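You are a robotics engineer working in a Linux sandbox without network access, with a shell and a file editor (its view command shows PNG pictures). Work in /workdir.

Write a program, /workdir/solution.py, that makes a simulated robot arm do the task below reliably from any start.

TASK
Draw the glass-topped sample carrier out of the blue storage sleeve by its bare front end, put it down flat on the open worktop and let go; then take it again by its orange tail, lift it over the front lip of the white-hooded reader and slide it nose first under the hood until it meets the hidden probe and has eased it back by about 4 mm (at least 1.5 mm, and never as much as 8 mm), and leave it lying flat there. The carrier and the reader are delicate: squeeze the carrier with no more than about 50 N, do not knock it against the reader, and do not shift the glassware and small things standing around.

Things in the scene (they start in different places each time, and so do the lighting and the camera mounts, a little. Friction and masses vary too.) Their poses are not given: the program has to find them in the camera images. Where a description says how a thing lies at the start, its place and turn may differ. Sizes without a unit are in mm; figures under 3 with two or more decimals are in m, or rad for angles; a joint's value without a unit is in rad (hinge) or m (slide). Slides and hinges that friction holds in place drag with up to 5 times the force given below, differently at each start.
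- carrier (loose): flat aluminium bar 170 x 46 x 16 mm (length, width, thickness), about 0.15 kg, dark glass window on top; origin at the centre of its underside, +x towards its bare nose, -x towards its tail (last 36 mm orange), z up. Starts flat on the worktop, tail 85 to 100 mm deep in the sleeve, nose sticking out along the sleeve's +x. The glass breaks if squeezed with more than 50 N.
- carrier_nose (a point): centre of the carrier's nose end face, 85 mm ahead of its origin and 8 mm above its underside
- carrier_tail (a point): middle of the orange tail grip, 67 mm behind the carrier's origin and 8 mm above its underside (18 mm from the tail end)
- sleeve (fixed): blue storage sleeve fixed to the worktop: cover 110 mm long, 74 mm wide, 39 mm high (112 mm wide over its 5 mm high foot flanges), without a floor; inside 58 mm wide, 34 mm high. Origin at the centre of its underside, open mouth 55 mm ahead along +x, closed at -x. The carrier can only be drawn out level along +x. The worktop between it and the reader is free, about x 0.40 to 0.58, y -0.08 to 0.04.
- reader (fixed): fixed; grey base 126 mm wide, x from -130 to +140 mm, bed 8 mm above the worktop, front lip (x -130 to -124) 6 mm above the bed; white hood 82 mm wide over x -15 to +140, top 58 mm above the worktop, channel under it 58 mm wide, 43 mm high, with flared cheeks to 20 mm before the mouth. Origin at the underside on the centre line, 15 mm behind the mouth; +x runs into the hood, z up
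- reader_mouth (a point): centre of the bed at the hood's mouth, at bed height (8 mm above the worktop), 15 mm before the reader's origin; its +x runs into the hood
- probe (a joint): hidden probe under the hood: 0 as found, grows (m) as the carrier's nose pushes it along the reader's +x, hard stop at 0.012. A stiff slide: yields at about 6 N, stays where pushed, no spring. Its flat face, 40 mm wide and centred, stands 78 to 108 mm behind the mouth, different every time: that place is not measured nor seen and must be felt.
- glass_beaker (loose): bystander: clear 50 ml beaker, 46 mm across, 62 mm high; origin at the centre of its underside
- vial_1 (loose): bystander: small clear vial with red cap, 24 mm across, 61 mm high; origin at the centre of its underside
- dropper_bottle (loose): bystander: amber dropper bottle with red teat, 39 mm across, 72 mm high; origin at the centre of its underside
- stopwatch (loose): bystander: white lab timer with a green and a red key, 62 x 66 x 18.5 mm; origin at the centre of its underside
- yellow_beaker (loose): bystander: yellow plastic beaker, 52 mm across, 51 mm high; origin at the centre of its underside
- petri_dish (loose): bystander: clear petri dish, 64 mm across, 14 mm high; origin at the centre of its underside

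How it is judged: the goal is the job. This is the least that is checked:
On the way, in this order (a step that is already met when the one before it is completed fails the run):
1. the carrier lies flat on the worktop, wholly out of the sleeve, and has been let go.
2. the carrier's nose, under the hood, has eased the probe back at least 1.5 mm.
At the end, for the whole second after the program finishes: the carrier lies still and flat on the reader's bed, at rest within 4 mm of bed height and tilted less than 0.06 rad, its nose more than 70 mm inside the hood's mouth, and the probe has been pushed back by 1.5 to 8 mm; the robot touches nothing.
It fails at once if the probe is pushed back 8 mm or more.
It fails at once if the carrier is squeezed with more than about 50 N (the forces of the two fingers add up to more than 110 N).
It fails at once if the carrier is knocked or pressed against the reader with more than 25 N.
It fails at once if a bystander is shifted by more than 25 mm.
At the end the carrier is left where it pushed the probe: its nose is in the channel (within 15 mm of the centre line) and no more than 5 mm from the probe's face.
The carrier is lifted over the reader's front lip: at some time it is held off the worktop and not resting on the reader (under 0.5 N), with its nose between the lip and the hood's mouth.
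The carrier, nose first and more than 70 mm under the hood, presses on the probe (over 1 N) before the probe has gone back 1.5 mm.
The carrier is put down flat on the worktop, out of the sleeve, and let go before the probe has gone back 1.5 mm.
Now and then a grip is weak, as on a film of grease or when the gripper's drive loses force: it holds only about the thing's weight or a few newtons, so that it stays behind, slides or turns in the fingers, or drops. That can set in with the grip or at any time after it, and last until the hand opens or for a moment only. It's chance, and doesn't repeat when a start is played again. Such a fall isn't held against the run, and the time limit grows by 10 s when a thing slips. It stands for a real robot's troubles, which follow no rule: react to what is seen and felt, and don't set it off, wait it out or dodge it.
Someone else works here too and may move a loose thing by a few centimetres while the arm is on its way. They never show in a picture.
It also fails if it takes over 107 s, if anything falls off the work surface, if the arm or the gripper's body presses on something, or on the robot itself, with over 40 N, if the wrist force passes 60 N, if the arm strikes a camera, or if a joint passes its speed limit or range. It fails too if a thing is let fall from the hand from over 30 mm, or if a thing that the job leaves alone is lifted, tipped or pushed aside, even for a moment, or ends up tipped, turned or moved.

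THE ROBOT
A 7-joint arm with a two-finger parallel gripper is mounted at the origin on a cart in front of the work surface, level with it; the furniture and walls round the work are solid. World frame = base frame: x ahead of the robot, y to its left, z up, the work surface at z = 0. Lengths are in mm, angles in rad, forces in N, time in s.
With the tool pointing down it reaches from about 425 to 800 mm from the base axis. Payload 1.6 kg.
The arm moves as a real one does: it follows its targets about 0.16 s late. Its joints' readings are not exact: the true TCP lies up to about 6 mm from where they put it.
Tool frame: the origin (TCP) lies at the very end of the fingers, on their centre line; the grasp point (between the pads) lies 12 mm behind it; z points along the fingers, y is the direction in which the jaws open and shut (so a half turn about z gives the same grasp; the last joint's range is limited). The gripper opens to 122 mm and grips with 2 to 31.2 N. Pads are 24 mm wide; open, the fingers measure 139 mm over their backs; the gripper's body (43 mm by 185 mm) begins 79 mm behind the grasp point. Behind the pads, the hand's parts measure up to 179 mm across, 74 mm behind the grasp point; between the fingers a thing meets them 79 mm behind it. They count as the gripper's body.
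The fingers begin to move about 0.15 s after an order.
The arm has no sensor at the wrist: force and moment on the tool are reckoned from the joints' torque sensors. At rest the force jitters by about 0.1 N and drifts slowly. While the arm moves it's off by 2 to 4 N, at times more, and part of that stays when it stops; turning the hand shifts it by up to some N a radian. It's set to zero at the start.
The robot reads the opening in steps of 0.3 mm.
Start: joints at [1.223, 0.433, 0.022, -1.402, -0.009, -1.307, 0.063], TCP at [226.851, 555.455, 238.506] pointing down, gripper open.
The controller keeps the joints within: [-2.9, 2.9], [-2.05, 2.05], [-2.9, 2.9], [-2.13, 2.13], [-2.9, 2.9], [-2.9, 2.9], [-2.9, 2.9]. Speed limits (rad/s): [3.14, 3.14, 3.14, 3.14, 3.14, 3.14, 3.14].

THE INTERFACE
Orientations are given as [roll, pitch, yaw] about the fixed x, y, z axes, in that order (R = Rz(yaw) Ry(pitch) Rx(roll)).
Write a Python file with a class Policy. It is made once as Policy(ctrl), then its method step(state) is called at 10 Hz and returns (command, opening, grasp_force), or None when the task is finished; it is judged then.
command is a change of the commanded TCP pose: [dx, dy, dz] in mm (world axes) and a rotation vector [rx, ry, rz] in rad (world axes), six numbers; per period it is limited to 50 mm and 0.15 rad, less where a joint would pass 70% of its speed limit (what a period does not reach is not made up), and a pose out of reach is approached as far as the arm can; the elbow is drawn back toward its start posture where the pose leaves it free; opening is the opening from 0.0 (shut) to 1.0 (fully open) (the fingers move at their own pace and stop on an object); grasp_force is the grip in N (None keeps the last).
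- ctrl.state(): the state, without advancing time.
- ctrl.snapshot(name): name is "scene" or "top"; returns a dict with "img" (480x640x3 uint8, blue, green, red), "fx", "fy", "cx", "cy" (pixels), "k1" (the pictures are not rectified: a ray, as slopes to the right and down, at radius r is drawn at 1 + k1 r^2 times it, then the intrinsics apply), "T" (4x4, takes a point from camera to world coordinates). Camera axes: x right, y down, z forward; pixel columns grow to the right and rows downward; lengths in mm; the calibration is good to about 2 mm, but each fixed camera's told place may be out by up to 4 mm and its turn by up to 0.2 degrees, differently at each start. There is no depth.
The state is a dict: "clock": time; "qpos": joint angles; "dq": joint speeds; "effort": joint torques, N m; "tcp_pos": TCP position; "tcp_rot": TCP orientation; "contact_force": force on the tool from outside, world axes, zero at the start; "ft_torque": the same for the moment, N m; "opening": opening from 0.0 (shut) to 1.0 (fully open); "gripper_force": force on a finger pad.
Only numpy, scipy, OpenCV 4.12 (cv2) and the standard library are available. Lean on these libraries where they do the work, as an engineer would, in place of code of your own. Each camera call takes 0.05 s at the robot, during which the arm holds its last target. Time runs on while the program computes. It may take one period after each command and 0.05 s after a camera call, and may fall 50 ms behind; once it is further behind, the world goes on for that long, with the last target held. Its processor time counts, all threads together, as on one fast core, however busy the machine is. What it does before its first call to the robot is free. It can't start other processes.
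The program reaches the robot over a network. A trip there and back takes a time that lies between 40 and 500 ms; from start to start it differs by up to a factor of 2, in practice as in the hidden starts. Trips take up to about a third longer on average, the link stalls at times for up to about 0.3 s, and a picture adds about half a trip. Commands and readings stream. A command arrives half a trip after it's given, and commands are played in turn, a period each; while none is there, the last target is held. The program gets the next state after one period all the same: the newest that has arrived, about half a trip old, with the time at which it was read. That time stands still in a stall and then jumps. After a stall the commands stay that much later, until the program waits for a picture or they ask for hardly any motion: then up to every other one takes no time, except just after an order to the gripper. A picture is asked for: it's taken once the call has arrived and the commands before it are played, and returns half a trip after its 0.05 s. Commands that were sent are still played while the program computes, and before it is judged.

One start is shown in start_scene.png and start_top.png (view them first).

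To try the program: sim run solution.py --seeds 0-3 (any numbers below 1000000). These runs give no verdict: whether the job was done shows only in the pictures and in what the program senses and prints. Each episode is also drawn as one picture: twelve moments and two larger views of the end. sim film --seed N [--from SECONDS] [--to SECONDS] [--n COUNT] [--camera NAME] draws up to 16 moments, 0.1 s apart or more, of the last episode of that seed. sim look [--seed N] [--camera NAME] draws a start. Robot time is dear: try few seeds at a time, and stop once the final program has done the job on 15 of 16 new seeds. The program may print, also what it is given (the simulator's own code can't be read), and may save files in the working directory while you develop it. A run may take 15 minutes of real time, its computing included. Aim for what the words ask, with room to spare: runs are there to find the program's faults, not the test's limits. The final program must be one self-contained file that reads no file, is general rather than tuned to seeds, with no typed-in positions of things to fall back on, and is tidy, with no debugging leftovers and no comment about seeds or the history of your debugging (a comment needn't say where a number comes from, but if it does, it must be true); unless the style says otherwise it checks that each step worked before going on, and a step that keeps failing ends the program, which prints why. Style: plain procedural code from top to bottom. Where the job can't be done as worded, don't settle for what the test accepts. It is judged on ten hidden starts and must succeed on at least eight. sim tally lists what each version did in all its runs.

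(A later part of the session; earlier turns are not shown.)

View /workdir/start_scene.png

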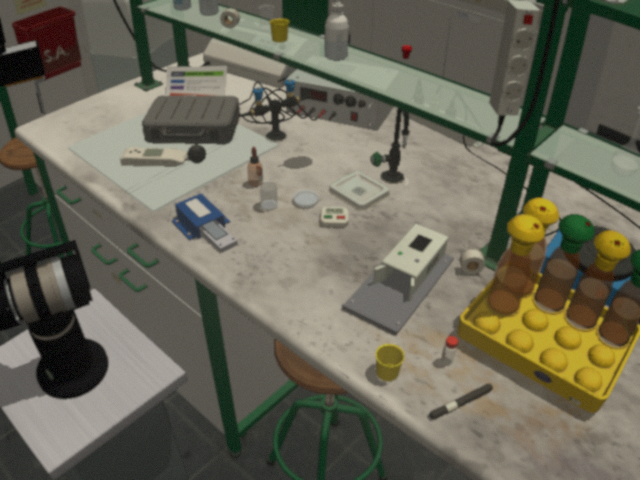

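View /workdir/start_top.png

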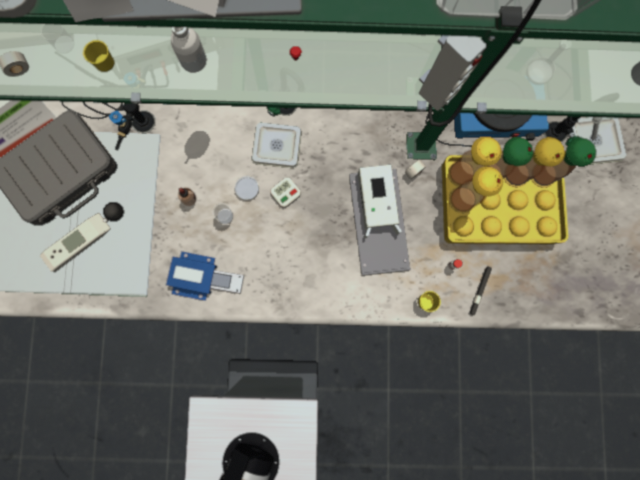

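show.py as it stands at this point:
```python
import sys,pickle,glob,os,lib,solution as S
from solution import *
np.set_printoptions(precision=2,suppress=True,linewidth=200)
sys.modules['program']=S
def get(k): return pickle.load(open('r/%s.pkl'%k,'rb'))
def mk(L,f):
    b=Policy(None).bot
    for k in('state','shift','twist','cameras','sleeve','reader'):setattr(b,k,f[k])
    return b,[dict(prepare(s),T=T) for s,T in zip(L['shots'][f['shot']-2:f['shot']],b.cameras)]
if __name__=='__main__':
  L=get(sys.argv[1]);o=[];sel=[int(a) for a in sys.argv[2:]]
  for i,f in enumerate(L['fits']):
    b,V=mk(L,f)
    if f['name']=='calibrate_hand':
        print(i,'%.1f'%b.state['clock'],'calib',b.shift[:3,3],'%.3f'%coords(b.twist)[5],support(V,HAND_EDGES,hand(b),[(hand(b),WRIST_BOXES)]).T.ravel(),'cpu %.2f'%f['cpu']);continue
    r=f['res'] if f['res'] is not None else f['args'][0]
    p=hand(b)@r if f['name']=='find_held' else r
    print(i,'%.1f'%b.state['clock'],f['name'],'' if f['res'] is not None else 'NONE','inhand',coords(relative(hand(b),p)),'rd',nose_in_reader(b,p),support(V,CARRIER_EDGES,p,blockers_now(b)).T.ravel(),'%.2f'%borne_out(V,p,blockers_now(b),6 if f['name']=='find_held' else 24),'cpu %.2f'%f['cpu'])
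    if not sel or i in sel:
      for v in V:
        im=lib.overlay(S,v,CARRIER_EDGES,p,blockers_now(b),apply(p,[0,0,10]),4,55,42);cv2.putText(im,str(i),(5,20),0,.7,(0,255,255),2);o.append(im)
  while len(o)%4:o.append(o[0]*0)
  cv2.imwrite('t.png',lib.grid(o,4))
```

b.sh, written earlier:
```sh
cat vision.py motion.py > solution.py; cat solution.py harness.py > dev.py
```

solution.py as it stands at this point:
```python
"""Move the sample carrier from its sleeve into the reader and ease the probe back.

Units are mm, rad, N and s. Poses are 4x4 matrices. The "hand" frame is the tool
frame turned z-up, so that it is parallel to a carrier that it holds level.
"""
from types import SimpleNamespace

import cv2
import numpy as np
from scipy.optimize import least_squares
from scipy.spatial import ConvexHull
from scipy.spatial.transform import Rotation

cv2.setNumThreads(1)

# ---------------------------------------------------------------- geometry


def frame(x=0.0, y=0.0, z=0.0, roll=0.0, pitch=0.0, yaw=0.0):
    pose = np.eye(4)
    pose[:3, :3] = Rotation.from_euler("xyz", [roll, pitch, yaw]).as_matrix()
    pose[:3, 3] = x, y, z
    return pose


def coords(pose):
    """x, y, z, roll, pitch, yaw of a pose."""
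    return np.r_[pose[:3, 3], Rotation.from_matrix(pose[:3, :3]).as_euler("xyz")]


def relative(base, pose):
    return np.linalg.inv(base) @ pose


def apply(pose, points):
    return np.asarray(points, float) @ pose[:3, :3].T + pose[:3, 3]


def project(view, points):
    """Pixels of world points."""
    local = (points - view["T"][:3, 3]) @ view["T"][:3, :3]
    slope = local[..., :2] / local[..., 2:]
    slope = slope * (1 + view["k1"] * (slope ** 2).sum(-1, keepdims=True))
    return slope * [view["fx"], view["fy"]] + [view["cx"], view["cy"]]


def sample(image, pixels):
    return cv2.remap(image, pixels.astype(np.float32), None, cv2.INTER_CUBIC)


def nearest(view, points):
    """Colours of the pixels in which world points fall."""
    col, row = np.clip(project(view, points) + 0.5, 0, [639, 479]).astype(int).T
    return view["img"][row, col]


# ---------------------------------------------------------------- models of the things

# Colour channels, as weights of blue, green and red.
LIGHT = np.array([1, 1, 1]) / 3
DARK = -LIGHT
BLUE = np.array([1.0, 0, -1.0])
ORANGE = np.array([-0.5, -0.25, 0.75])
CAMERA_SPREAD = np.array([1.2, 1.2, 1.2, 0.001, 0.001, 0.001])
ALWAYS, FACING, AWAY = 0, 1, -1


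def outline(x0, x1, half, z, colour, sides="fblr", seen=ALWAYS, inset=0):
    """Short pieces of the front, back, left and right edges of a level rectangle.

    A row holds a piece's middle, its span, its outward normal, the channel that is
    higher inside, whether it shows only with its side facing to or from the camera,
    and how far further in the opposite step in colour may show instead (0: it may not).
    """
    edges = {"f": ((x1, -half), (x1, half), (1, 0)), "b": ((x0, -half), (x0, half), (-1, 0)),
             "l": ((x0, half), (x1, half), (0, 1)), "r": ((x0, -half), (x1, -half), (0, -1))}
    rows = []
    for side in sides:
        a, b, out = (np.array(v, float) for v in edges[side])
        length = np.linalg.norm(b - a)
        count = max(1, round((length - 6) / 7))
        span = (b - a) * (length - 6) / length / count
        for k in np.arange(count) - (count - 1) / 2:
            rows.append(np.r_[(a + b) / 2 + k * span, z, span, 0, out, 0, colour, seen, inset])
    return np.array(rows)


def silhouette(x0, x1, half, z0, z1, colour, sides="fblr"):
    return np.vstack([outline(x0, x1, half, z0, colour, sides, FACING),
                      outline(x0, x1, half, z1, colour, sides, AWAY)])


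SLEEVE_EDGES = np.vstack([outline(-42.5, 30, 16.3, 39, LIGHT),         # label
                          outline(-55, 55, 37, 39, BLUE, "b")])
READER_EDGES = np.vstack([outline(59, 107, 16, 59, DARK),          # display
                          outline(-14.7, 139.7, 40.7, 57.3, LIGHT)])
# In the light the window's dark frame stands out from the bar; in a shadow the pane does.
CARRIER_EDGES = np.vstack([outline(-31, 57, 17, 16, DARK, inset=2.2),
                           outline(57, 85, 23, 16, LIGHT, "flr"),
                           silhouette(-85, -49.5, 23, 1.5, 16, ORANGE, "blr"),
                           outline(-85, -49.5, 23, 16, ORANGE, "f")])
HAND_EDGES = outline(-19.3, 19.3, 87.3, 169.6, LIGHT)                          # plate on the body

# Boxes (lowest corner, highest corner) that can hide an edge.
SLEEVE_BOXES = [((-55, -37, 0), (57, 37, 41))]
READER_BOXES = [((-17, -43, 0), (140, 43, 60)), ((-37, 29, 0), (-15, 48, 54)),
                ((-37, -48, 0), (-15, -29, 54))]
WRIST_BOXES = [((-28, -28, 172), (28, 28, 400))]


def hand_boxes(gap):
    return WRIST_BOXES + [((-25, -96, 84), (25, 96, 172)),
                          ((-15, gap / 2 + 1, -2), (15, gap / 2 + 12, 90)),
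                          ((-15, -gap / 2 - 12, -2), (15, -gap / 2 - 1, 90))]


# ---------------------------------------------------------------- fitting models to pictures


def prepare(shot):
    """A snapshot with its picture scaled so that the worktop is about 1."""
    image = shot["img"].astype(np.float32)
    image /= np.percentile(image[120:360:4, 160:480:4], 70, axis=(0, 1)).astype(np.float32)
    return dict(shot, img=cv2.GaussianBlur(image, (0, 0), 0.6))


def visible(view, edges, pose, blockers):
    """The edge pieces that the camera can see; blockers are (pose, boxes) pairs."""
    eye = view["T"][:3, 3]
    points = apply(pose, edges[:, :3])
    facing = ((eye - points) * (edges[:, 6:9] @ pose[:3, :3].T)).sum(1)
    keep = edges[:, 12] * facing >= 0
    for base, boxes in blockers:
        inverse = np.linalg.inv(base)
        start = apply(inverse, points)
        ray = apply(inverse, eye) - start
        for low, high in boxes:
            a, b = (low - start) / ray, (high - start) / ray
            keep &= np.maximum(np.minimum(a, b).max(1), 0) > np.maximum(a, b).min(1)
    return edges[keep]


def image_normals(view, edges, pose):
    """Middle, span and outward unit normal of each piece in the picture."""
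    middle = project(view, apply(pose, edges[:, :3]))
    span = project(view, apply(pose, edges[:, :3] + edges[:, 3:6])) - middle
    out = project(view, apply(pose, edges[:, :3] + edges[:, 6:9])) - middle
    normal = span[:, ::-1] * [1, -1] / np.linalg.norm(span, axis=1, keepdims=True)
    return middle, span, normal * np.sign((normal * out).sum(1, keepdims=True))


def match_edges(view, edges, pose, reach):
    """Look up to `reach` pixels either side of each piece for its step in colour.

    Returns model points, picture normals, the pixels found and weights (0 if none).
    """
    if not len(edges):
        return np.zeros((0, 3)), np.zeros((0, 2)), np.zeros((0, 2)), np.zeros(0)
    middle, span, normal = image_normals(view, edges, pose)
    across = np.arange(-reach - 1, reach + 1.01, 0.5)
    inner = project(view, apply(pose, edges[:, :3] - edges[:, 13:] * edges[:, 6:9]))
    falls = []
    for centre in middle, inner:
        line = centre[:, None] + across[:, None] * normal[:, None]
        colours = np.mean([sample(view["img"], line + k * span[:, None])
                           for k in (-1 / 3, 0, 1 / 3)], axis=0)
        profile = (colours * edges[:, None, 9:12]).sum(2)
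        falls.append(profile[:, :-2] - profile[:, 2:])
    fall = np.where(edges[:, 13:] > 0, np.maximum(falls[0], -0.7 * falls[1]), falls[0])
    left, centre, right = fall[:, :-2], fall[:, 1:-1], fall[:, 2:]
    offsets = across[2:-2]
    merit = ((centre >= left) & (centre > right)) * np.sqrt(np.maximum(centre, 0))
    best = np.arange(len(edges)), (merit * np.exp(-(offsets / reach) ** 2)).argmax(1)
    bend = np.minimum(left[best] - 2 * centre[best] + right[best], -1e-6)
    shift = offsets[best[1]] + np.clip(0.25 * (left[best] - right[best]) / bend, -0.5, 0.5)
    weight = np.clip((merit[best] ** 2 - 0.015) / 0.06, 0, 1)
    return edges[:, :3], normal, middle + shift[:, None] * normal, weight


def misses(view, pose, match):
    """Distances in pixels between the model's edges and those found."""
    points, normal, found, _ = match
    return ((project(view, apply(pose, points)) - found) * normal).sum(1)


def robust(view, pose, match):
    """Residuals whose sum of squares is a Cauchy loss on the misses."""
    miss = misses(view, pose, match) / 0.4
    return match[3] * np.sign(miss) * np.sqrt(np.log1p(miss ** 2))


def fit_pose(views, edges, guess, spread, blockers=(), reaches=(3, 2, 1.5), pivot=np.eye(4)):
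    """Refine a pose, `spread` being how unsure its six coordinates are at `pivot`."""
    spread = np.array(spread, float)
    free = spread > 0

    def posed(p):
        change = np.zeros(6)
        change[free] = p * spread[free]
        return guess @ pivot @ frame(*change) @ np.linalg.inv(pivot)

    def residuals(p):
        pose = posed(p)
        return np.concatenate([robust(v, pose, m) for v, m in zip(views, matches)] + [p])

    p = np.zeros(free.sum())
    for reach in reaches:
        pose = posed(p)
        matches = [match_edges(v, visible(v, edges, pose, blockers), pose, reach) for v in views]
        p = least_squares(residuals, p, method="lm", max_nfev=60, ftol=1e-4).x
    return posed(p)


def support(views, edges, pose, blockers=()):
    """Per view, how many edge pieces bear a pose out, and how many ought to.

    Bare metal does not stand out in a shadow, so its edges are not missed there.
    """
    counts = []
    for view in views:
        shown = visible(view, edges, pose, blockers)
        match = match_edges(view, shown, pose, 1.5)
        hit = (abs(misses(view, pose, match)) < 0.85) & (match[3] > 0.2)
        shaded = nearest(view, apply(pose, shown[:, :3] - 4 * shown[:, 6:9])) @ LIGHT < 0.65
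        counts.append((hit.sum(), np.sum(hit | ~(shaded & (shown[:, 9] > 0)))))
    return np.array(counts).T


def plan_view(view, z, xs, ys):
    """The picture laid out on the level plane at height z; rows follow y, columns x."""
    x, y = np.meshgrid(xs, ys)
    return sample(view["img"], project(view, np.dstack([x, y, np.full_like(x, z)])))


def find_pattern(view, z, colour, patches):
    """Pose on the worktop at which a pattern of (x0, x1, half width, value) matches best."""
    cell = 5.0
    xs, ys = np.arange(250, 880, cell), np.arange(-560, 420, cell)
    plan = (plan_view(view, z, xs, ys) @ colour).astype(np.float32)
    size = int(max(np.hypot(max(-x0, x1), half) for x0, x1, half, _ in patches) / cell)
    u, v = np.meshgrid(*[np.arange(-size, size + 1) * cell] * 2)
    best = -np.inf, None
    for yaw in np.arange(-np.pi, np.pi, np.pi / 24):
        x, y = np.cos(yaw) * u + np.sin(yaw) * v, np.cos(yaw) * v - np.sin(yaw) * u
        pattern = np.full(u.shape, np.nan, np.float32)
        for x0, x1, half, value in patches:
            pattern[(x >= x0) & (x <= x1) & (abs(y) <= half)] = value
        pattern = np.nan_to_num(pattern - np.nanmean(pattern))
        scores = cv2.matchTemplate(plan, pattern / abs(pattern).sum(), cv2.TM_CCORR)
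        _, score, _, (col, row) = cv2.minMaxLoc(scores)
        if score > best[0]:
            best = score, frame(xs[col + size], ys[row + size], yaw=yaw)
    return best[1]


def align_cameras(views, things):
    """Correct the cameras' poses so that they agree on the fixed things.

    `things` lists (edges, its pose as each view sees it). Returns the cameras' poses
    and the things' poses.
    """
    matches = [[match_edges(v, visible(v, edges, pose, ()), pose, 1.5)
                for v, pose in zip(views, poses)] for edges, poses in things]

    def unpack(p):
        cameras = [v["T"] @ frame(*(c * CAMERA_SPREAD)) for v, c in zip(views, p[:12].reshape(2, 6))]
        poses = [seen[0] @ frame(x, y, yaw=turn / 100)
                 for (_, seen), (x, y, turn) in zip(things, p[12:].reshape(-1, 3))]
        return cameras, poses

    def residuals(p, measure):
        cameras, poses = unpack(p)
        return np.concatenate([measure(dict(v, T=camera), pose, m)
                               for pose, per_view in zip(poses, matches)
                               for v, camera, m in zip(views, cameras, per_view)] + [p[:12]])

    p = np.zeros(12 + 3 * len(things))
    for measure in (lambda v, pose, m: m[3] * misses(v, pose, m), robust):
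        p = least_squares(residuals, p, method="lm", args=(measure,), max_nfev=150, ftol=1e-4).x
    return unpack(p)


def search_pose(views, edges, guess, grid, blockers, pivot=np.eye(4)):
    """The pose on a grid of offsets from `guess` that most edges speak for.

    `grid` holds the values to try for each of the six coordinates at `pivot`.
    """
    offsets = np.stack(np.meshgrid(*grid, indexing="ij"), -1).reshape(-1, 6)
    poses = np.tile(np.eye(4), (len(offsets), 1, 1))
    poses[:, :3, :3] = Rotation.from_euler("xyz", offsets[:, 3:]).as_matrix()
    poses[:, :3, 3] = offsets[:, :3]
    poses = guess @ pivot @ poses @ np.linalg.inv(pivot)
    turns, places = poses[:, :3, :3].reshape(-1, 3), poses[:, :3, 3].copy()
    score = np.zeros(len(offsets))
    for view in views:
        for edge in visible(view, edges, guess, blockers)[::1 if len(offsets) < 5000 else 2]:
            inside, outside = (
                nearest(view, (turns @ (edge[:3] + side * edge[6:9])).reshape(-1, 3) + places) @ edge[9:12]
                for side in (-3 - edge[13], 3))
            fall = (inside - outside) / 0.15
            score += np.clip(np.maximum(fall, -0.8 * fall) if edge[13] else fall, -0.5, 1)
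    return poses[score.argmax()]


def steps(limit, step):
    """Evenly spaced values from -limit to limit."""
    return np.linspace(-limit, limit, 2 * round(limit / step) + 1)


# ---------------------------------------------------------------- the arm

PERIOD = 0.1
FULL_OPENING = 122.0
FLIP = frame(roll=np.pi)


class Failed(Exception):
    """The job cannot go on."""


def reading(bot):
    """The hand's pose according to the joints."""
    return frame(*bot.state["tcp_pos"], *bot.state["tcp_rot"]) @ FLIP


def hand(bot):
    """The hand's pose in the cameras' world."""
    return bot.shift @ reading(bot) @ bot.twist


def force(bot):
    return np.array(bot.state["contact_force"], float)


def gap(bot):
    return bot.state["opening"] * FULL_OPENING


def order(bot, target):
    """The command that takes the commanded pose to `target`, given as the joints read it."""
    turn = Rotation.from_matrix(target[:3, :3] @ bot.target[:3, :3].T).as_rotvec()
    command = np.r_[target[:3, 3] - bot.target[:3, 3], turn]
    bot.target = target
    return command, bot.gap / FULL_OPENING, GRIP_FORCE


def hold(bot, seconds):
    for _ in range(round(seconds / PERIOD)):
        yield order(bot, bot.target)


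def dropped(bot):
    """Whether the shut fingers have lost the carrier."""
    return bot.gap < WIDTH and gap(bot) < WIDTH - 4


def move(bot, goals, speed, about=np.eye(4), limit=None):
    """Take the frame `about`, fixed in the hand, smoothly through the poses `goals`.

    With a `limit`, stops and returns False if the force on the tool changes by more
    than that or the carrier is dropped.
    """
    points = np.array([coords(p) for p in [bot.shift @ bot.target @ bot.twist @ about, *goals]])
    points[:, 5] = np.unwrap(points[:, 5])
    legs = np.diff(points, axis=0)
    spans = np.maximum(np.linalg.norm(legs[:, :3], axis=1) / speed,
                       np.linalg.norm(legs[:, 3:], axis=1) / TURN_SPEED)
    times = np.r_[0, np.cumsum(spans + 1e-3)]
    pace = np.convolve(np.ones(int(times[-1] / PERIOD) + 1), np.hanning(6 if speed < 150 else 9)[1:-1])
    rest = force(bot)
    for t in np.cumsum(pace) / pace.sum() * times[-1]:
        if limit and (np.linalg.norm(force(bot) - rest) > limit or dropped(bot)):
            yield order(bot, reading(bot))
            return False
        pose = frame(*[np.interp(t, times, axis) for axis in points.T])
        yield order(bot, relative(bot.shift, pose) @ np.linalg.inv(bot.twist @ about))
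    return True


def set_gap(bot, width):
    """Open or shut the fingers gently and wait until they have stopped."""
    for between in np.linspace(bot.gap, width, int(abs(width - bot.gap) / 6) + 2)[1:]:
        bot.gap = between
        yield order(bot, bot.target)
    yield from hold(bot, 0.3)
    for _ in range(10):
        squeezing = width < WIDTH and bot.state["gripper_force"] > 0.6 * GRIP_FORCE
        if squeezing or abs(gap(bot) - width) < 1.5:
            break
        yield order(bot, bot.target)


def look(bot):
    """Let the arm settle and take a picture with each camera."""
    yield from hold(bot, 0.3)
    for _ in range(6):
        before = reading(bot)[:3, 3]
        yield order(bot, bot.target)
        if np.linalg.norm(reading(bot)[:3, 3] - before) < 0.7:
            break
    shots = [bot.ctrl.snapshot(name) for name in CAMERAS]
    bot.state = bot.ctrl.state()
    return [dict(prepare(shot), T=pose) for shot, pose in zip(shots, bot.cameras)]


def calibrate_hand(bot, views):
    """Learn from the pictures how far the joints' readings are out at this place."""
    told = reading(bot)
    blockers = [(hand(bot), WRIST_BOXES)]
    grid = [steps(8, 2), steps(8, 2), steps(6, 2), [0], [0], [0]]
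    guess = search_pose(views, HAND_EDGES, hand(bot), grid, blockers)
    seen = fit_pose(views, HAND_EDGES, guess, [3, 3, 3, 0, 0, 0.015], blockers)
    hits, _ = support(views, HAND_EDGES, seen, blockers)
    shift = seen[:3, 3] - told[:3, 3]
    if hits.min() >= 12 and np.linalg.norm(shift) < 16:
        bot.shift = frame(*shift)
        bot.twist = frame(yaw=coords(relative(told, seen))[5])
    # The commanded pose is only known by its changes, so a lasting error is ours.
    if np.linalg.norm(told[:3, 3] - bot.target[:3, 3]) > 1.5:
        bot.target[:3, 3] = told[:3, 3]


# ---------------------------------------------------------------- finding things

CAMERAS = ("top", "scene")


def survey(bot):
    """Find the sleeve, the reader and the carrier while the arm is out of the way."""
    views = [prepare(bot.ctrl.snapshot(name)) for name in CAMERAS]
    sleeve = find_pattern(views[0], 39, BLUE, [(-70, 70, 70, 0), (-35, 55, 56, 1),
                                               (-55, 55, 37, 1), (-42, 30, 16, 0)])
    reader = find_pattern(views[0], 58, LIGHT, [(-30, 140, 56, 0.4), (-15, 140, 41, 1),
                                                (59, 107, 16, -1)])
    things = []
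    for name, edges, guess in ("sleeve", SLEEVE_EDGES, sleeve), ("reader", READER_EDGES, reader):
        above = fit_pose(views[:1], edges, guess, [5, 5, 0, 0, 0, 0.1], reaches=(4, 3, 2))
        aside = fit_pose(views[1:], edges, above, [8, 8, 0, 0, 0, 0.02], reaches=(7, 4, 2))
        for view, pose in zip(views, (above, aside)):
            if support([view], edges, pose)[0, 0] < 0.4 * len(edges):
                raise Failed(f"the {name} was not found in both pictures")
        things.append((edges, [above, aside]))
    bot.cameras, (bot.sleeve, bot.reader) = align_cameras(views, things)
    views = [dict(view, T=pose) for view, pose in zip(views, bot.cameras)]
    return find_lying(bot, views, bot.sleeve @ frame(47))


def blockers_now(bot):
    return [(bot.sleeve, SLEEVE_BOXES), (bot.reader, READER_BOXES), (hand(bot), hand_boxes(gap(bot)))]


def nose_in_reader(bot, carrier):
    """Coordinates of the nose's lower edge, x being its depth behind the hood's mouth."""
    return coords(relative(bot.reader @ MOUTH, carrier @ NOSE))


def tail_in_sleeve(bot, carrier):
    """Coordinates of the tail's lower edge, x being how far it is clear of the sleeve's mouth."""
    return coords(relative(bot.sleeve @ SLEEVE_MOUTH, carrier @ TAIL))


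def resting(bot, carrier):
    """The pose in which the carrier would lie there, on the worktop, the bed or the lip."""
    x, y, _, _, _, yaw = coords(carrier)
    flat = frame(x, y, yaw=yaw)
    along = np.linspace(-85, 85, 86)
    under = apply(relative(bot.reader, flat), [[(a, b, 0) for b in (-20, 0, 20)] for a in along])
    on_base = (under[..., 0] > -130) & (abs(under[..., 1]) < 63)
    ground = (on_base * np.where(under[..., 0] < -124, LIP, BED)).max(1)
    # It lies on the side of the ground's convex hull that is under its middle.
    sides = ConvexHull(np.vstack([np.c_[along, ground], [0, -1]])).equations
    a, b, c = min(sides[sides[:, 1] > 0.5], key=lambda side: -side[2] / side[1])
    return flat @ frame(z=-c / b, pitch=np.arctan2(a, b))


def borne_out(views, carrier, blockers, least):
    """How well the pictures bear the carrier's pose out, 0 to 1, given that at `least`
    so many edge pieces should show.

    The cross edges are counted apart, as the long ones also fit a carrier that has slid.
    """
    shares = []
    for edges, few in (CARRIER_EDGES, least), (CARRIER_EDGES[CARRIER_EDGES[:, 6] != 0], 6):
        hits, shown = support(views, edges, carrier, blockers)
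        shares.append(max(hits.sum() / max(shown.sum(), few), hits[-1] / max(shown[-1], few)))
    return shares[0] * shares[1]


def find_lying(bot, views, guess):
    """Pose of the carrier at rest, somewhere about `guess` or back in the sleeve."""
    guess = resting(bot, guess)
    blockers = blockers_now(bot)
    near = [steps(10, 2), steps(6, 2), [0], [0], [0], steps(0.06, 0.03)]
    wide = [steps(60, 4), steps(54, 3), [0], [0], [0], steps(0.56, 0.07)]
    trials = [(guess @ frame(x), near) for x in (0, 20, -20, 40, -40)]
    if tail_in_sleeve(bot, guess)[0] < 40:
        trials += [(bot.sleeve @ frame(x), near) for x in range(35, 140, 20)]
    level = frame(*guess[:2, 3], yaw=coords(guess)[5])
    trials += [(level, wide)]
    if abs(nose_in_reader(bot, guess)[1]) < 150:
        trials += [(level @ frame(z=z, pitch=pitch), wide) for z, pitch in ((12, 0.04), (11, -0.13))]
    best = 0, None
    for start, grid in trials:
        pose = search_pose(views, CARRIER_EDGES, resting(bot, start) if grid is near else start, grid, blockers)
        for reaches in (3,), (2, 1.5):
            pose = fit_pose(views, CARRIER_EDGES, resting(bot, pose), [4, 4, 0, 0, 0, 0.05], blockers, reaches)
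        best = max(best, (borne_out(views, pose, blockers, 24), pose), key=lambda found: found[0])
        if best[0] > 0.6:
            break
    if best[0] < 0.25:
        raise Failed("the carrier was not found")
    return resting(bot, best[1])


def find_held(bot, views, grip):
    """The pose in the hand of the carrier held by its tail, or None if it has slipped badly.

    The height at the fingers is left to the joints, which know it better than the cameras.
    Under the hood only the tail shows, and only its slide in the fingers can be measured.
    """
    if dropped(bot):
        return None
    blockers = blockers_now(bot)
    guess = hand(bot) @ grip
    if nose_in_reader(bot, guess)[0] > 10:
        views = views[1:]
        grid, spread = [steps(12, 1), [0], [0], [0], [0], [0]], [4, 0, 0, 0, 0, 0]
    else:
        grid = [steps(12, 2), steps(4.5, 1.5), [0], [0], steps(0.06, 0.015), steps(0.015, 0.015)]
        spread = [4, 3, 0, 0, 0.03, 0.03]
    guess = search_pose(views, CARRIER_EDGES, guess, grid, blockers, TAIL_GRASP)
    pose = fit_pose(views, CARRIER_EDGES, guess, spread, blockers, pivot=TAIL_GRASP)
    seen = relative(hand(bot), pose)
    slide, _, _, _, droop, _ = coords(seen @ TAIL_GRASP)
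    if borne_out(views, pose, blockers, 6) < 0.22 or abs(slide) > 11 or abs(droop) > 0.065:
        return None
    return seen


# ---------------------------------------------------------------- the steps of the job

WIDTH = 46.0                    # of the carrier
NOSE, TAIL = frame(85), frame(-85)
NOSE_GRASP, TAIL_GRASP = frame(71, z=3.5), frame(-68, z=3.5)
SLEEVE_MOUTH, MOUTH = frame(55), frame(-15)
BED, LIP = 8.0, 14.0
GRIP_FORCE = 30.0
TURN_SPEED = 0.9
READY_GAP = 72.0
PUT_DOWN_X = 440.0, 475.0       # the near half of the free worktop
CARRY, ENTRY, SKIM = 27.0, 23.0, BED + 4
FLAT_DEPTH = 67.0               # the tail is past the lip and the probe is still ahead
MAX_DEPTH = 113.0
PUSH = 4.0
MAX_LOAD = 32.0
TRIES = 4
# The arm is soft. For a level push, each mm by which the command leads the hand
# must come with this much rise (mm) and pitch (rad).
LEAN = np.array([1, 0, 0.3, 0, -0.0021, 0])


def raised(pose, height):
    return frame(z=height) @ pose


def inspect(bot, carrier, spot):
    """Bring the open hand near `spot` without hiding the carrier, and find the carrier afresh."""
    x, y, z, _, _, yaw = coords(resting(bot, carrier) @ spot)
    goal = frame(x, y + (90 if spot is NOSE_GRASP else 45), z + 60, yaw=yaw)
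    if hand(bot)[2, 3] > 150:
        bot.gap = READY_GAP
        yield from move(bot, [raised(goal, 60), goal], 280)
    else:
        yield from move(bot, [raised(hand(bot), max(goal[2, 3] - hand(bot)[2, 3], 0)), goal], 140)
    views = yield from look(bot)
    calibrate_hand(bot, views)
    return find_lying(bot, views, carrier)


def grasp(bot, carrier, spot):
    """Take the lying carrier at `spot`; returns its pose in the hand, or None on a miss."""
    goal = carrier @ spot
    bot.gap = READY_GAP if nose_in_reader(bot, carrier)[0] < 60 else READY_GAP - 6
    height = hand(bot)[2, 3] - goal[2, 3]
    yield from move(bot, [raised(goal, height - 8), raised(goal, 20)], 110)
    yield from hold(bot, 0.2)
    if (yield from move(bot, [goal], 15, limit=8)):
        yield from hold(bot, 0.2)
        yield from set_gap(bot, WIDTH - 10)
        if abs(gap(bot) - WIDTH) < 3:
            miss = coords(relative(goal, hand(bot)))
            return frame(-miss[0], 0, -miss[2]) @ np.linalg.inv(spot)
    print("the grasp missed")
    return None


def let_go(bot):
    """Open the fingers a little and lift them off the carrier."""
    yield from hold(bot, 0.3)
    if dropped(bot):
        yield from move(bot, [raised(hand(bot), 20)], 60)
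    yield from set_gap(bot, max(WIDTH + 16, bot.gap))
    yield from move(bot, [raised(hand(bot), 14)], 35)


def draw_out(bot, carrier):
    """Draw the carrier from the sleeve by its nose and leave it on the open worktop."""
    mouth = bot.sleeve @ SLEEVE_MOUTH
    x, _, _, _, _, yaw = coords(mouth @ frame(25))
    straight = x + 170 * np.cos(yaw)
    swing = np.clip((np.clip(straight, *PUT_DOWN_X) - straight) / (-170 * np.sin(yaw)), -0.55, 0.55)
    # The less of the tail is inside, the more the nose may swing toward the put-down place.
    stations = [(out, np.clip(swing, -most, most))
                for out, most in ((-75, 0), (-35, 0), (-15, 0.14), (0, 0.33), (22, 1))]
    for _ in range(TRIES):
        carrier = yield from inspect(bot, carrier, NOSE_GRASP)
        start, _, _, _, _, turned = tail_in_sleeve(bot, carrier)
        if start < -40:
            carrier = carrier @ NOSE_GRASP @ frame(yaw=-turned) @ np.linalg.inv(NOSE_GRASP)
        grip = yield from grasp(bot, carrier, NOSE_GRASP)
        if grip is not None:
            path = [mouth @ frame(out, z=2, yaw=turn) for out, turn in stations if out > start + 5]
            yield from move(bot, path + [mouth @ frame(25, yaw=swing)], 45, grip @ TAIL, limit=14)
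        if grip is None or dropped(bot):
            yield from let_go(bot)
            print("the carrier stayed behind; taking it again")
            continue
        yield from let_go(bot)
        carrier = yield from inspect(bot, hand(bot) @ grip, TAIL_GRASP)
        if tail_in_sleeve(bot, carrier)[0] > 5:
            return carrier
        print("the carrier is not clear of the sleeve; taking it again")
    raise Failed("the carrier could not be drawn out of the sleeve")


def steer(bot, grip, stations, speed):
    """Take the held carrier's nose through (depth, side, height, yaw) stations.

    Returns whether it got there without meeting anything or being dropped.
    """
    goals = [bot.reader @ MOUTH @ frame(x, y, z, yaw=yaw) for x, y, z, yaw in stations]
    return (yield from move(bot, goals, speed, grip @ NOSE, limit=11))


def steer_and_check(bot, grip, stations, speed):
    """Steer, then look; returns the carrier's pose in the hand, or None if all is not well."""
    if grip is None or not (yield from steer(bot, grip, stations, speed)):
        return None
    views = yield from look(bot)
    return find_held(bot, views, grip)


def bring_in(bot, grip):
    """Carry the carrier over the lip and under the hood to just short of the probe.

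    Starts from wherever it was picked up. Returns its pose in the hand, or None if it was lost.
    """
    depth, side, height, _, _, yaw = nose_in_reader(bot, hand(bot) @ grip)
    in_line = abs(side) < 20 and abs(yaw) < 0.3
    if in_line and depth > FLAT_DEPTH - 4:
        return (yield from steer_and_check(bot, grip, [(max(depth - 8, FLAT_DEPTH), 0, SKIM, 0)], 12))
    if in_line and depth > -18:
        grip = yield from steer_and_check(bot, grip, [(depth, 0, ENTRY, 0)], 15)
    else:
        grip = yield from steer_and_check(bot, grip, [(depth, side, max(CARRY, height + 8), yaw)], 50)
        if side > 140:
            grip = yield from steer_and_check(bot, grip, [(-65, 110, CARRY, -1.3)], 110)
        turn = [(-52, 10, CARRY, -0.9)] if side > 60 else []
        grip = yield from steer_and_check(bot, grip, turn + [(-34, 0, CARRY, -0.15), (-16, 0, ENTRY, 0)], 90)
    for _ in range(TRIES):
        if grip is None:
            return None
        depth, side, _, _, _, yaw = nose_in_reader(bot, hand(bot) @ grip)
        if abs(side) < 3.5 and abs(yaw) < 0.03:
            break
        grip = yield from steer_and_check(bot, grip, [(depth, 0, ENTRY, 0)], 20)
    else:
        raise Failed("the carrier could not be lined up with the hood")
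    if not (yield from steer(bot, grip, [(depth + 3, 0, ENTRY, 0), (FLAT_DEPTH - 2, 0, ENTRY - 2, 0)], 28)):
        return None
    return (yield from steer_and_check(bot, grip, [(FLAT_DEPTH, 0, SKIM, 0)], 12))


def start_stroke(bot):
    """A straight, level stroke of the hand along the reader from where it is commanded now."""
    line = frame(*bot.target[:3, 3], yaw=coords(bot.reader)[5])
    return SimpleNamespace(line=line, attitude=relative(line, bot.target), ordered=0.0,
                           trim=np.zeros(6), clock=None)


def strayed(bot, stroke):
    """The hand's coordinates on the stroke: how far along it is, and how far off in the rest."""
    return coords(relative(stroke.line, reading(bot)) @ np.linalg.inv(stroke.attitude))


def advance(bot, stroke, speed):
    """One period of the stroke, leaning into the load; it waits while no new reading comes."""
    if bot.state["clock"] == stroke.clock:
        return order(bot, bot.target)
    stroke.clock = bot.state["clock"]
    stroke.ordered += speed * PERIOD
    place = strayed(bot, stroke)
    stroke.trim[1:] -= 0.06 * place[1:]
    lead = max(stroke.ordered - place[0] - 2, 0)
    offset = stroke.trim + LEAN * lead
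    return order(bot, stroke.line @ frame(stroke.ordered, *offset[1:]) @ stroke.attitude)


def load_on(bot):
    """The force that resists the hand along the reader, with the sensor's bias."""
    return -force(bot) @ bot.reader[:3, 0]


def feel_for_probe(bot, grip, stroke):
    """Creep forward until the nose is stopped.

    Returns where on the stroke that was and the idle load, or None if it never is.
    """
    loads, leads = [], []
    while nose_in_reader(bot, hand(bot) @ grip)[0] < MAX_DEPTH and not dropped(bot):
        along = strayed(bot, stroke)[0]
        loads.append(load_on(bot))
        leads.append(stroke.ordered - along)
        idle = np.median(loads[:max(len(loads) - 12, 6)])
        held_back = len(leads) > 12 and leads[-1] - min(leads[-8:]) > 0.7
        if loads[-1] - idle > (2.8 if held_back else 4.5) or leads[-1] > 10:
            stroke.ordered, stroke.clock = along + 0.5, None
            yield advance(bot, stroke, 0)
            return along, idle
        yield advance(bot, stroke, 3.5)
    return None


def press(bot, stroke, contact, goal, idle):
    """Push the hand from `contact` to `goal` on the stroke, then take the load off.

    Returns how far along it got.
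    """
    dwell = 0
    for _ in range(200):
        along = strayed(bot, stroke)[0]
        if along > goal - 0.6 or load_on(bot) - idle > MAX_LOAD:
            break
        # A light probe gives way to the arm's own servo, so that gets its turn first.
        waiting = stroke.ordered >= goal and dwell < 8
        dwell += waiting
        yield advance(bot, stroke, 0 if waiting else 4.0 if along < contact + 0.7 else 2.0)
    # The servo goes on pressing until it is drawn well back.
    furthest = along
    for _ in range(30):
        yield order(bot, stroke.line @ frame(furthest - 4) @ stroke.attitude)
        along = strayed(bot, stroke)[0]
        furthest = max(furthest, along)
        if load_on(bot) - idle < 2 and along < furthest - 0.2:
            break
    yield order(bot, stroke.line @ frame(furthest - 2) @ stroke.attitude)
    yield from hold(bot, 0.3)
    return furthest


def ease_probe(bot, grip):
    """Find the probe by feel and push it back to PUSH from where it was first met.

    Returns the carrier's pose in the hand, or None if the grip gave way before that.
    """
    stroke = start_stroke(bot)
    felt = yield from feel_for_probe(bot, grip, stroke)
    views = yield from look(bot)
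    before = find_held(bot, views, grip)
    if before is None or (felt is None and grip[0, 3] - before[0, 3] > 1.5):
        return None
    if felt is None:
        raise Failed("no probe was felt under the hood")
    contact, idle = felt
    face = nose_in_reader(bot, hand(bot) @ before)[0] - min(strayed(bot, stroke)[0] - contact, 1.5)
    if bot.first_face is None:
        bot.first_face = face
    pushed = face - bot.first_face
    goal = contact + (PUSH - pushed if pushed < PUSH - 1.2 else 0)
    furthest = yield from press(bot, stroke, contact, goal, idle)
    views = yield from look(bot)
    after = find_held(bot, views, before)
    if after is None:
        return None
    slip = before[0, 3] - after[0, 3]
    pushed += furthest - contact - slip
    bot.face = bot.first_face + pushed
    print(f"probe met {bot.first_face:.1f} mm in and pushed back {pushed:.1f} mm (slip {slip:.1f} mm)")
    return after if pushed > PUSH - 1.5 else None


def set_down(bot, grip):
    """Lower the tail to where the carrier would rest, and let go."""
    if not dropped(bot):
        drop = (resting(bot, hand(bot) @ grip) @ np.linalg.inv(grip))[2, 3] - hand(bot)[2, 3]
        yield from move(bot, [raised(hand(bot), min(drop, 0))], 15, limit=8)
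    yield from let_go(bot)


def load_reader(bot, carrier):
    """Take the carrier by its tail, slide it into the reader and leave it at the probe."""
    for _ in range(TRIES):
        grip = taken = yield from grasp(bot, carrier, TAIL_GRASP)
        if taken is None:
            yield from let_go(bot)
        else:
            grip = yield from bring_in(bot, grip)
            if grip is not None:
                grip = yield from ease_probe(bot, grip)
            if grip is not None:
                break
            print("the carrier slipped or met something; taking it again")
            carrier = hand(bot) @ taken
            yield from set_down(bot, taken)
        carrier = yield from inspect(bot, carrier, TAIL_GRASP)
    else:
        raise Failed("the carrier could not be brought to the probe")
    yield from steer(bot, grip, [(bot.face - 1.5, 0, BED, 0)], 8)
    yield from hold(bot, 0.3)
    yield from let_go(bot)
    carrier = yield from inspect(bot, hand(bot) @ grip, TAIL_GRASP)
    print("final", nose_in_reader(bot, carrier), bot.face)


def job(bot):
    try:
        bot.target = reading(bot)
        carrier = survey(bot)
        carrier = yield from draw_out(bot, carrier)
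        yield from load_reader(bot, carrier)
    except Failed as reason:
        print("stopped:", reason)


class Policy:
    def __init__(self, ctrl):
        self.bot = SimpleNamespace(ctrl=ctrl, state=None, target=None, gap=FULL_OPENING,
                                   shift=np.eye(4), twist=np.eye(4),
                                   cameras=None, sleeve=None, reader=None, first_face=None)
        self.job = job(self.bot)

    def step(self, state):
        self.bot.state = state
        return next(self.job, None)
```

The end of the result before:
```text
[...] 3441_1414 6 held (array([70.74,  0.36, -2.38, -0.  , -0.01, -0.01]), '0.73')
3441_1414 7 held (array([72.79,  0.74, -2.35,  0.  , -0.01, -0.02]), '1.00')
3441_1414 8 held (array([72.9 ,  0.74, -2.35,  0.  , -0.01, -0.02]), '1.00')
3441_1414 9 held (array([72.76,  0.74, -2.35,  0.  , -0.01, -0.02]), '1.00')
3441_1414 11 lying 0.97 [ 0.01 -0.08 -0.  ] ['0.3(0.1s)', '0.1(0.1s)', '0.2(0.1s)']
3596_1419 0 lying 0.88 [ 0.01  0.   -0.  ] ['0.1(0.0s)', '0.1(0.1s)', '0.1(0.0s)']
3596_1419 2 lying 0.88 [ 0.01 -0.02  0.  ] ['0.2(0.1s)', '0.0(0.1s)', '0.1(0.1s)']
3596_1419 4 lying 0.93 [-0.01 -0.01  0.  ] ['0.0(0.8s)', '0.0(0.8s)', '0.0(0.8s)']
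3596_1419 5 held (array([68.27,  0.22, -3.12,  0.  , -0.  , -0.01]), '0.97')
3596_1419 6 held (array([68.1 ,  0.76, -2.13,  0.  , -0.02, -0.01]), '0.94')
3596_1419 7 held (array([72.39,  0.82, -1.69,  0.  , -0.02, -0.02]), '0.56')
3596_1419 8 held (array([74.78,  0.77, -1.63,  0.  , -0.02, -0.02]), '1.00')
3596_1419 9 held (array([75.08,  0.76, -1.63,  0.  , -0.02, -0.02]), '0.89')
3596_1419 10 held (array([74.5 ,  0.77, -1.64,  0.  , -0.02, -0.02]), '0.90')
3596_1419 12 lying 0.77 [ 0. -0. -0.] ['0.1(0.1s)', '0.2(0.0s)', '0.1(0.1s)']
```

```bash
cd /workdir; python3 - <<'E'
s=open('vision.py').read()
s=s.replace("np.arange(-560, 420, cell)","np.arange(-620, 420, cell)")
open('vision.py','w').write(s)
s=open('motion.py').read()
a=s.index("    if nose_in_reader(bot, guess)[0] > 10:");b=s.index("    guess = search_pose(views, CARRIER_EDGES, guess, grid, blockers, TAIL")
s=s[:a]+'''    if nose_in_reader(bot, guess)[0] > 10:
        views = views[1:]
        grid, spread = [steps(12, 1), [0], [0], [0], [0], [0]], [4, 0, 0, 0, 0, 0]
    else:
        # Only the camera at the side can tell a droop, and only if the hand is not in its way.
        droop = 0.06 if len(visible(views[1], CARRIER_EDGES, guess, blockers)) > 35 else 0
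        grid = [steps(12, 2), steps(6, 1.5), [0], [0], steps(droop, 0.015), steps(0.03, 0.015)]
        spread = [4, 3, 0, 0, droop / 2, 0.03]
'''+s[b:]
s=s.replace("abs(slide) > 11 or","not -11 < slide < 14 or")
a=s.index("def draw_out");b=s.index("def steer(")
s=s[:a]+'''def tail_is_free(bot, carrier):
    """Whether the carrier is out of the sleeve, with room for the open fingers at its tail."""
    out, _, _, _, _, turned = tail_in_sleeve(bot, carrier)
    return out > 6 + 45 * abs(np.sin(turned))


def way_out(bot):
    """Poses of the tail from inside the sleeve to the put-down place, with how far out each is."""
    mouth = bot.sleeve @ SLEEVE_MOUTH
    x, _, _, _, _, yaw = coords(mouth @ frame(195))
    swing = np.clip((x - np.clip(x, *PUT_DOWN_X)) / (170 * np.sin(yaw)), -0.55, 0.55)
    end = 22 + 35 * abs(swing)
    # The less of the tail is inside, the more the nose may swing toward the put-down place.
    stations = (-75, 2, 0), (-35, 2, 0), (-15, 2, 0.14), (0, 2, 0.33), (end - 3, 2, 1), (end, 0, 1)
    return [(out, mouth @ frame(out, z=z, yaw=np.clip(swing, -most, most))) for out, z, most in stations]


def draw_out(bot, carrier):
    """Draw the carrier from the sleeve by its nose and leave it on the open worktop."""
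    way = way_out(bot)
    for _ in range(TRIES):
        carrier = yield from inspect(bot, carrier, NOSE_GRASP)
        if tail_is_free(bot, carrier):
            return carrier
        start, _, _, _, _, turned = tail_in_sleeve(bot, carrier)
        if start < -40:     # the sleeve tells its direction better than the little that shows
            carrier = carrier @ NOSE_GRASP @ frame(yaw=-turned) @ np.linalg.inv(NOSE_GRASP)
        grip = yield from grasp(bot, carrier, NOSE_GRASP)
        drawn = False
        if grip is not None:
            path = [pose for out, pose in way[:-2] if out > start + 5] + [pose for _, pose in way[-2:]]
            drawn = yield from move(bot, path, 45, grip @ TAIL, limit=14)
            carrier = hand(bot) @ grip
        yield from let_go(bot)
        if drawn:
            carrier = yield from inspect(bot, carrier, TAIL_GRASP)
            if tail_is_free(bot, carrier):
                return carrier
        print("the carrier did not come clear of the sleeve; taking it again")
    raise Failed("the carrier could not be drawn out of the sleeve")


'''+s[b:]
s=s.replace('''        if side > 140:
            grip = yield from steer_and_check(bot, grip, [(-65, 110, CARRY, -1.3)], 110)
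        turn = [(-52, 10, CARRY, -0.9)] if side > 60 else []
        grip = yield from steer_and_check(bot, grip, turn + [(-34, 0, CARRY, -0.15), (-16, 0, ENTRY, 0)], 90)
''','''        # The nose passes in front of the cheeks, and the tail then swings round behind it.
        way = [(min(depth, -65), 110, CARRY, -1.3)] if side > 110 else []
        if side > 150:
            grip = yield from steer_and_check(bot, grip, [(-65, 110, CARRY, -1.3)], 110)
            way = []
        if side > 60:
            way.append((-52, 10, CARRY, -0.9))
        grip = yield from steer_and_check(bot, grip, way + [(-34, 0, CARRY, -0.15), (-16, 0, ENTRY, 0)], 90)
''')
s=s.replace("max(depth - 8, FLAT_DEPTH)","max(depth - 10, FLAT_DEPTH)").replace("MAX_DEPTH = 113","MAX_DEPTH = 114")
a=s.index("    if before is None or (felt");b=s.index("    face = nose_in_reader(bot, hand(bot) @ before)")
s=s[:a]+'''    if felt is None:
        if before is None or grip[0, 3] - before[0, 3] > 1.5:
            return None
        raise Failed("no probe was felt under the hood")
    contact, idle = felt
    if before is None:
        yield from press(bot, stroke, contact, contact, idle)
        return None
'''+s[b:]
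a=s.index("def load_reader");b=s.index("def job(")
s=s[:a]+'''def load_reader(bot, carrier):
    """Take the carrier by its tail, slide it into the reader and leave it at the probe."""
    for _ in range(TRIES):
        grip = taken = yield from grasp(bot, carrier, TAIL_GRASP)
        if grip is not None:
            grip = yield from bring_in(bot, grip)
        if grip is not None:
            grip = yield from ease_probe(bot, grip)
        if grip is not None:
            yield from steer(bot, grip, [(bot.face - 1.5, 0, BED, 0)], 8)
            yield from hold(bot, 0.3)
            carrier = hand(bot) @ grip
        elif taken is not None:
            print("the carrier slipped or met something; setting it down")
            carrier = hand(bot) @ taken
            yield from lower_to_rest(bot, taken)
        yield from let_go(bot)
        carrier = yield from inspect(bot, carrier, TAIL_GRASP)
        depth, side, height, _, _, _ = nose_in_reader(bot, carrier)
        if grip is not None and depth > bot.face - 4.5 and abs(side) < 12 and abs(height - BED) < 1:
            print(f"done: the carrier lies on the bed, {depth:.1f} mm in")
            return
    raise Failed("the carrier could not be left at the probe")


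'''+s[b:]
s=s.replace('''def set_down(bot, grip):
    """Lower the tail to where the carrier would rest, and let go."""''','''def lower_to_rest(bot, grip):
    """Lower the tail to where the carrier would rest."""''').replace('''15, limit=8)
    yield from let_go(bot)
''','''15, limit=8)
''').replace("first_face=None)","first_face=None, face=None)")
open('motion.py','w').write(s)
E
sh b.sh; cat > t6.py <<'E'
from show import *
import re
src=open('solution.py').read()
for i,d in enumerate(lib.load()):
    c=SimpleNamespace(snapshot=lambda n:d[n][0]);b=Policy(c).bot;b.state=d['state']
    p=survey(b);end=way_out(b)[-1][1]@frame(85)
    pts=apply(relative(b.reader,end),[[85,23,0],[85,-23,0],[83,40,0],[83,-40,0]])
    cl=np.hypot(np.maximum(-130-pts[:,0],0),np.maximum(abs(pts[:,1])-63,0)).min()
    V=prepare(d['top'][0]);fl=fit_pose([V],SLEEVE_EDGES,b.sleeve@frame(-12,yaw=np.pi),[5,5,0,0,0,.1],reaches=(4,3,2))
    r=min(np.linalg.norm((b.reader@MOUTH@frame(x,y,yaw=a)@frame(-153))[:2,3]) for x,y,a in((-65,110,-1.3),(-52,10,-.9),(-43,5,-.52),(-34,0,-.15)))
    print(i,'tail %.0f'%tail_in_sleeve(b,p)[0],'swing %.2f'%tail_in_sleeve(b,end)[5],'nose',(end@NOSE)[:2,3],nose_in_reader(b,end)[:2],'clear %.0f rmin %.0f'%(cl,r),support([V],SLEEVE_EDGES,fl).ravel())
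E
python3 t6.py
```

```text
0 tail -97 swing -0.11 nose [474.98 -89.62] [-84.22 257.92] clear 191 rmin 460 [28 28]
1 tail -89 swing 0.04 nose [440.41 -71.71] [-185.26   90.8 ] clear 44 rmin 445 [28 28]
2 tail -92 swing 0.24 nose [439.51 -87.1 ] [-162.21  124.96] clear 72 rmin 437 [28 28]
3 tail -100 swing 0.04 nose [439.92 -60.1 ] [-149.7   205.18] clear 145 rmin 448 [28 28]
4 tail -102 swing 0.09 nose [440.03 -70.71] [-104.74  135.5 ] clear 70 rmin 379 [28 28]
5 tail -93 swing -0.00 nose [443.94 -65.04] [-154.97  180.48] clear 114 rmin 448 [28 28]
6 tail -87 swing -0.00 nose [445.82 -72.26] [-113.08  231.2 ] clear 164 rmin 453 [28 28]
7 tail -98 swing 0.00 nose [459.21 -46.92] [-175.65  191.01] clear 132 rmin 470 [28 28]
8 tail -91 swing -0.52 nose [477.87 -68.76] [-149.85  146.54] clear 79 rmin 454 [28 28]
9 tail -89 swing -0.05 nose [474.78 -46.29] [-113.44  201.84] clear 135 rmin 425 [28 28]
10 tail -94 swing 0.02 nose [440.42 -77.87] [-127.61  114.72] clear 51 rmin 403 [28 28]
11 tail -99 swing 0.31 nose [439.23 -79.28] [-176.21  159.67] clear 106 rmin 464 [28 28]
12 tail -92 swing -0.06 nose [ 474.8  -176.36] [-88.71 156.1 ] clear 82 rmin 439 [28 28]
13 tail -97 swing 0.11 nose [439.98 -48.88] [-176.66  168.62] clear 109 rmin 459 [28 28]
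14 tail -93 swing 0.14 nose [ 439.86 -113.53] [-115.39  169.22] clear 101 rmin 439 [28 28]
15 tail -100 swing -0.00 nose [ 451.04 -104.18] [-117.87  172.76] clear 104 rmin 447 [28 28]
16 tail -98 swing -0.00 nose [ 441.09 -117.87] [-112.85  217.8 ] clear 154 rmin 454 [28 28]
17 tail -93 swing 0.06 nose [440.09 -93.31] [-93.88 156.14] clear 92 rmin 399 [28 28]
18 tail -88 swing 0.10 nose [440.06 -60.24] [-143.68  243.88] clear 177 rmin 472 [28 28]
19 tail -98 swing 0.13 nose [439.93 -47.31] [-157.17  156.07] clear 95 rmin 433 [28 28]
20 tail -95 swing -0.00 nose [465.03 -75.32] [-161.82  170.57] clear 114 rmin 468 [28 28]
21 tail -91 swing 0.00 nose [455.61 -54.38] [-157.49  188.01] clear 118 rmin 468 [28 28]
22 tail -95 swing 0.03 nose [ 439.85 -126.81] [-118.67  140.59] clear 75 rmin 408 [28 28]
23 tail -92 swing -0.00 nose [449.06 -58.69] [-176.5   183.17] clear 121 rmin 466 [28 28]
24 tail -94 swing 0.00 nose [454.85 -63.03] [-147.06  137.89] clear 78 rmin 437 [25 28]
25 tail -104 swing 0.12 nose [439.96 -66.36] [-100.1   199.07] clear 135 rmin 424 [28 28]
26 tail -89 swing -0.00 nose [439.77 -81.37] [-112.87  195.43] clear 129 rmin 410 [28 28]
27 tail -88 swing -0.03 nose [475.18 -64.57] [-137.5   108.65] clear 47 rmin 436 [28 28]
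28 tail -101 swing 0.16 nose [439.8  -82.26] [-104.06  188.81] clear 122 rmin 424 [28 28]
29 tail -100 swing 0.13 nose [439.92 -70.27] [-138.9   209.86] clear 147 rmin 449 [28 28]
30 tail -90 swing 0.00 nose [459.3  -63.34] [-116.79  176.88] clear 115 rmin 432 [28 28]
31 tail -92 swing 0.00 nose [450.3  -64.86] [-76.28 201.02] clear 134 rmin 413 [28 28]
32 tail -92 swing 0.06 nose [440.09 -65.41] [-171.28  189.85] clear 130 rmin 466 [28 28]
33 tail -92 swing 0.08 nose [440.08 -72.87] [-162.39  153.9 ] clear 98 rmin 434 [28 28]
34 tail -95 swing 0.07 nose [439.91 -63.63] [-119.19  165.08] clear 103 rmin 413 [28 28]
35 tail -100 swing -0.30 nose [475.71 -81.61] [-154.38  110.15] clear 53 rmin 459 [28 28]
36 tail -91 swing 0.13 nose [439.93 -82.03] [-136.67  202.78] clear 143 rmin 438 [28 28]
37 tail -97 swing -0.00 nose [ 459.61 -124.75] [-53.01 239.9 ] clear 175 rmin 421 [28 28]
38 tail -93 swing 0.04 nose [440.15 -96.04] [-145.97  175.25] clear 111 rmin 453 [28 28]
39 tail -88 swing 0.00 nose [463.86 -64.91] [-131.52  148.97] clear 88 rmin 422 [28 28]
```

```bash
cd /workdir; python3 - <<'E'
s=open('motion.py').read()
s=s.replace('''    for name, edges, guess in ("sleeve", SLEEVE_EDGES, sleeve), ("reader", READER_EDGES, reader):
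        above = fit_pose(views[:1], edges, guess, [5, 5, 0, 0, 0, 0.1], reaches=(4, 3, 2))
''','''    # The sleeve looks much the same turned round about its label, so both ways are tried.
    for name, edges, guesses in (("sleeve", SLEEVE_EDGES, [sleeve, sleeve @ frame(-12, yaw=np.pi)]),
                                 ("reader", READER_EDGES, [reader])):
        fits = [fit_pose(views[:1], edges, g, [5, 5, 0, 0, 0, 0.1], reaches=(4, 3, 2)) for g in guesses]
        above = max(fits, key=lambda pose: support(views[:1], edges, pose)[0, 0])
''')
open('motion.py','w').write(s)
E
sh b.sh; python3 t6.py | awk '{printf "%s ",$3}'; echo; sim run dev.py --seeds 4-11 | grep -v drawn
```

```text
-97 -89 -92 -100 -102 -93 -87 -98 -91 -89 -94 -99 -92 -97 -93 -100 -98 -93 -88 -98 -95 -91 -95 -92 -94 -104 -89 -88 -101 -100 -90 -92 -92 -92 -95 -100 -91 -97 -93 -88 
seed 4: ran (62.77 s, 2.04 s of it while the program computed)
  peaks (forces smoothed over 0.04 s; joint_speed as a share of its limit): {'wrist_N': 12.49, 'joint_speed': 0.36}
  printed:
    55.9 probe met 92.0 mm in and pushed back 5.0 mm (slip -0.8 mm)
    61.1 done: the carrier lies on the bed, 95.3 mm in
    log 3614_1363
seed 5: ran (57.36 s, 2.38 s of it while the program computed)
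  peaks (forces smoothed over 0.04 s; joint_speed as a share of its limit): {'wrist_N': 6.99, 'joint_speed': 0.61}
  printed:
    49.9 probe met 93.3 mm in and pushed back 3.4 mm (slip 0.3 mm)
    55.2 done: the carrier lies on the bed, 94.3 mm in
    log 3352_1357
seed 6: ran (56.93 s, 2.14 s of it while the program computed)
  peaks (forces smoothed over 0.04 s; joint_speed as a share of its limit): {'wrist_N': 12.56, 'joint_speed': 0.34}
  printed:
    50.1 probe met 78.6 mm in and pushed back 4.5 mm (slip 0.3 mm)
    55.2 done: the carrier lies on the bed, 82.1 mm in
    log 3439_1550
seed 7: ran (60.43 s, 1.89 s of it while the program computed)
  peaks (forces smoothed over 0.04 s; joint_speed as a share of its limit): {'wrist_N': 12.71, 'joint_speed': 0.35}
  printed:
    53.5 probe met 85.8 mm in and pushed back 4.4 mm (slip 0.2 mm)
    58.8 done: the carrier lies on the bed, 89.8 mm in
    log 3614_1248
seed 8: ran (56.64 s, 1.39 s of it while the program computed)
  peaks (forces smoothed over 0.04 s; joint_speed as a share of its limit): {'wrist_N': 8.74, 'joint_speed': 0.38}
  printed:
    50.0 probe met 84.3 mm in and pushed back 3.7 mm (slip 0.1 mm)
    55.0 done: the carrier lies on the bed, 87.7 mm in
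    log 3341_1283
seed 9: ran (54.57 s, 2.02 s of it while the program computed)
  peaks (forces smoothed over 0.04 s; joint_speed as a share of its limit): {'wrist_N': 9.93, 'joint_speed': 0.37}
  printed:
    47.9 probe met 78.5 mm in and pushed back 4.1 mm (slip 0.1 mm)
    53.0 done: the carrier lies on the bed, 81.5 mm in
    log 3315_1416
seed 10: ran (59.85 s, 1.32 s of it while the program computed)
  peaks (forces smoothed over 0.04 s; joint_speed as a share of its limit): {'wrist_N': 12.56, 'joint_speed': 0.49}
  printed:
    53.3 probe met 96.1 mm in and pushed back 3.4 mm (slip 0.3 mm)
    58.4 done: the carrier lies on the bed, 99.0 mm in
    log 3477_1383
seed 11: ran (74.52 s, 1.62 s of it while the program computed)
  peaks (forces smoothed over 0.04 s; joint_speed as a share of its limit): {'wrist_N': 22.74, 'joint_speed': 0.35}
  printed:
    29.5 the carrier slipped or met something; setting it down
    67.8 probe met 97.9 mm in and pushed back 4.1 mm (slip 0.1 mm)
    73.0 done: the carrier lies on the bed, 101.7 mm in
    log 3372_1372
8 run
```

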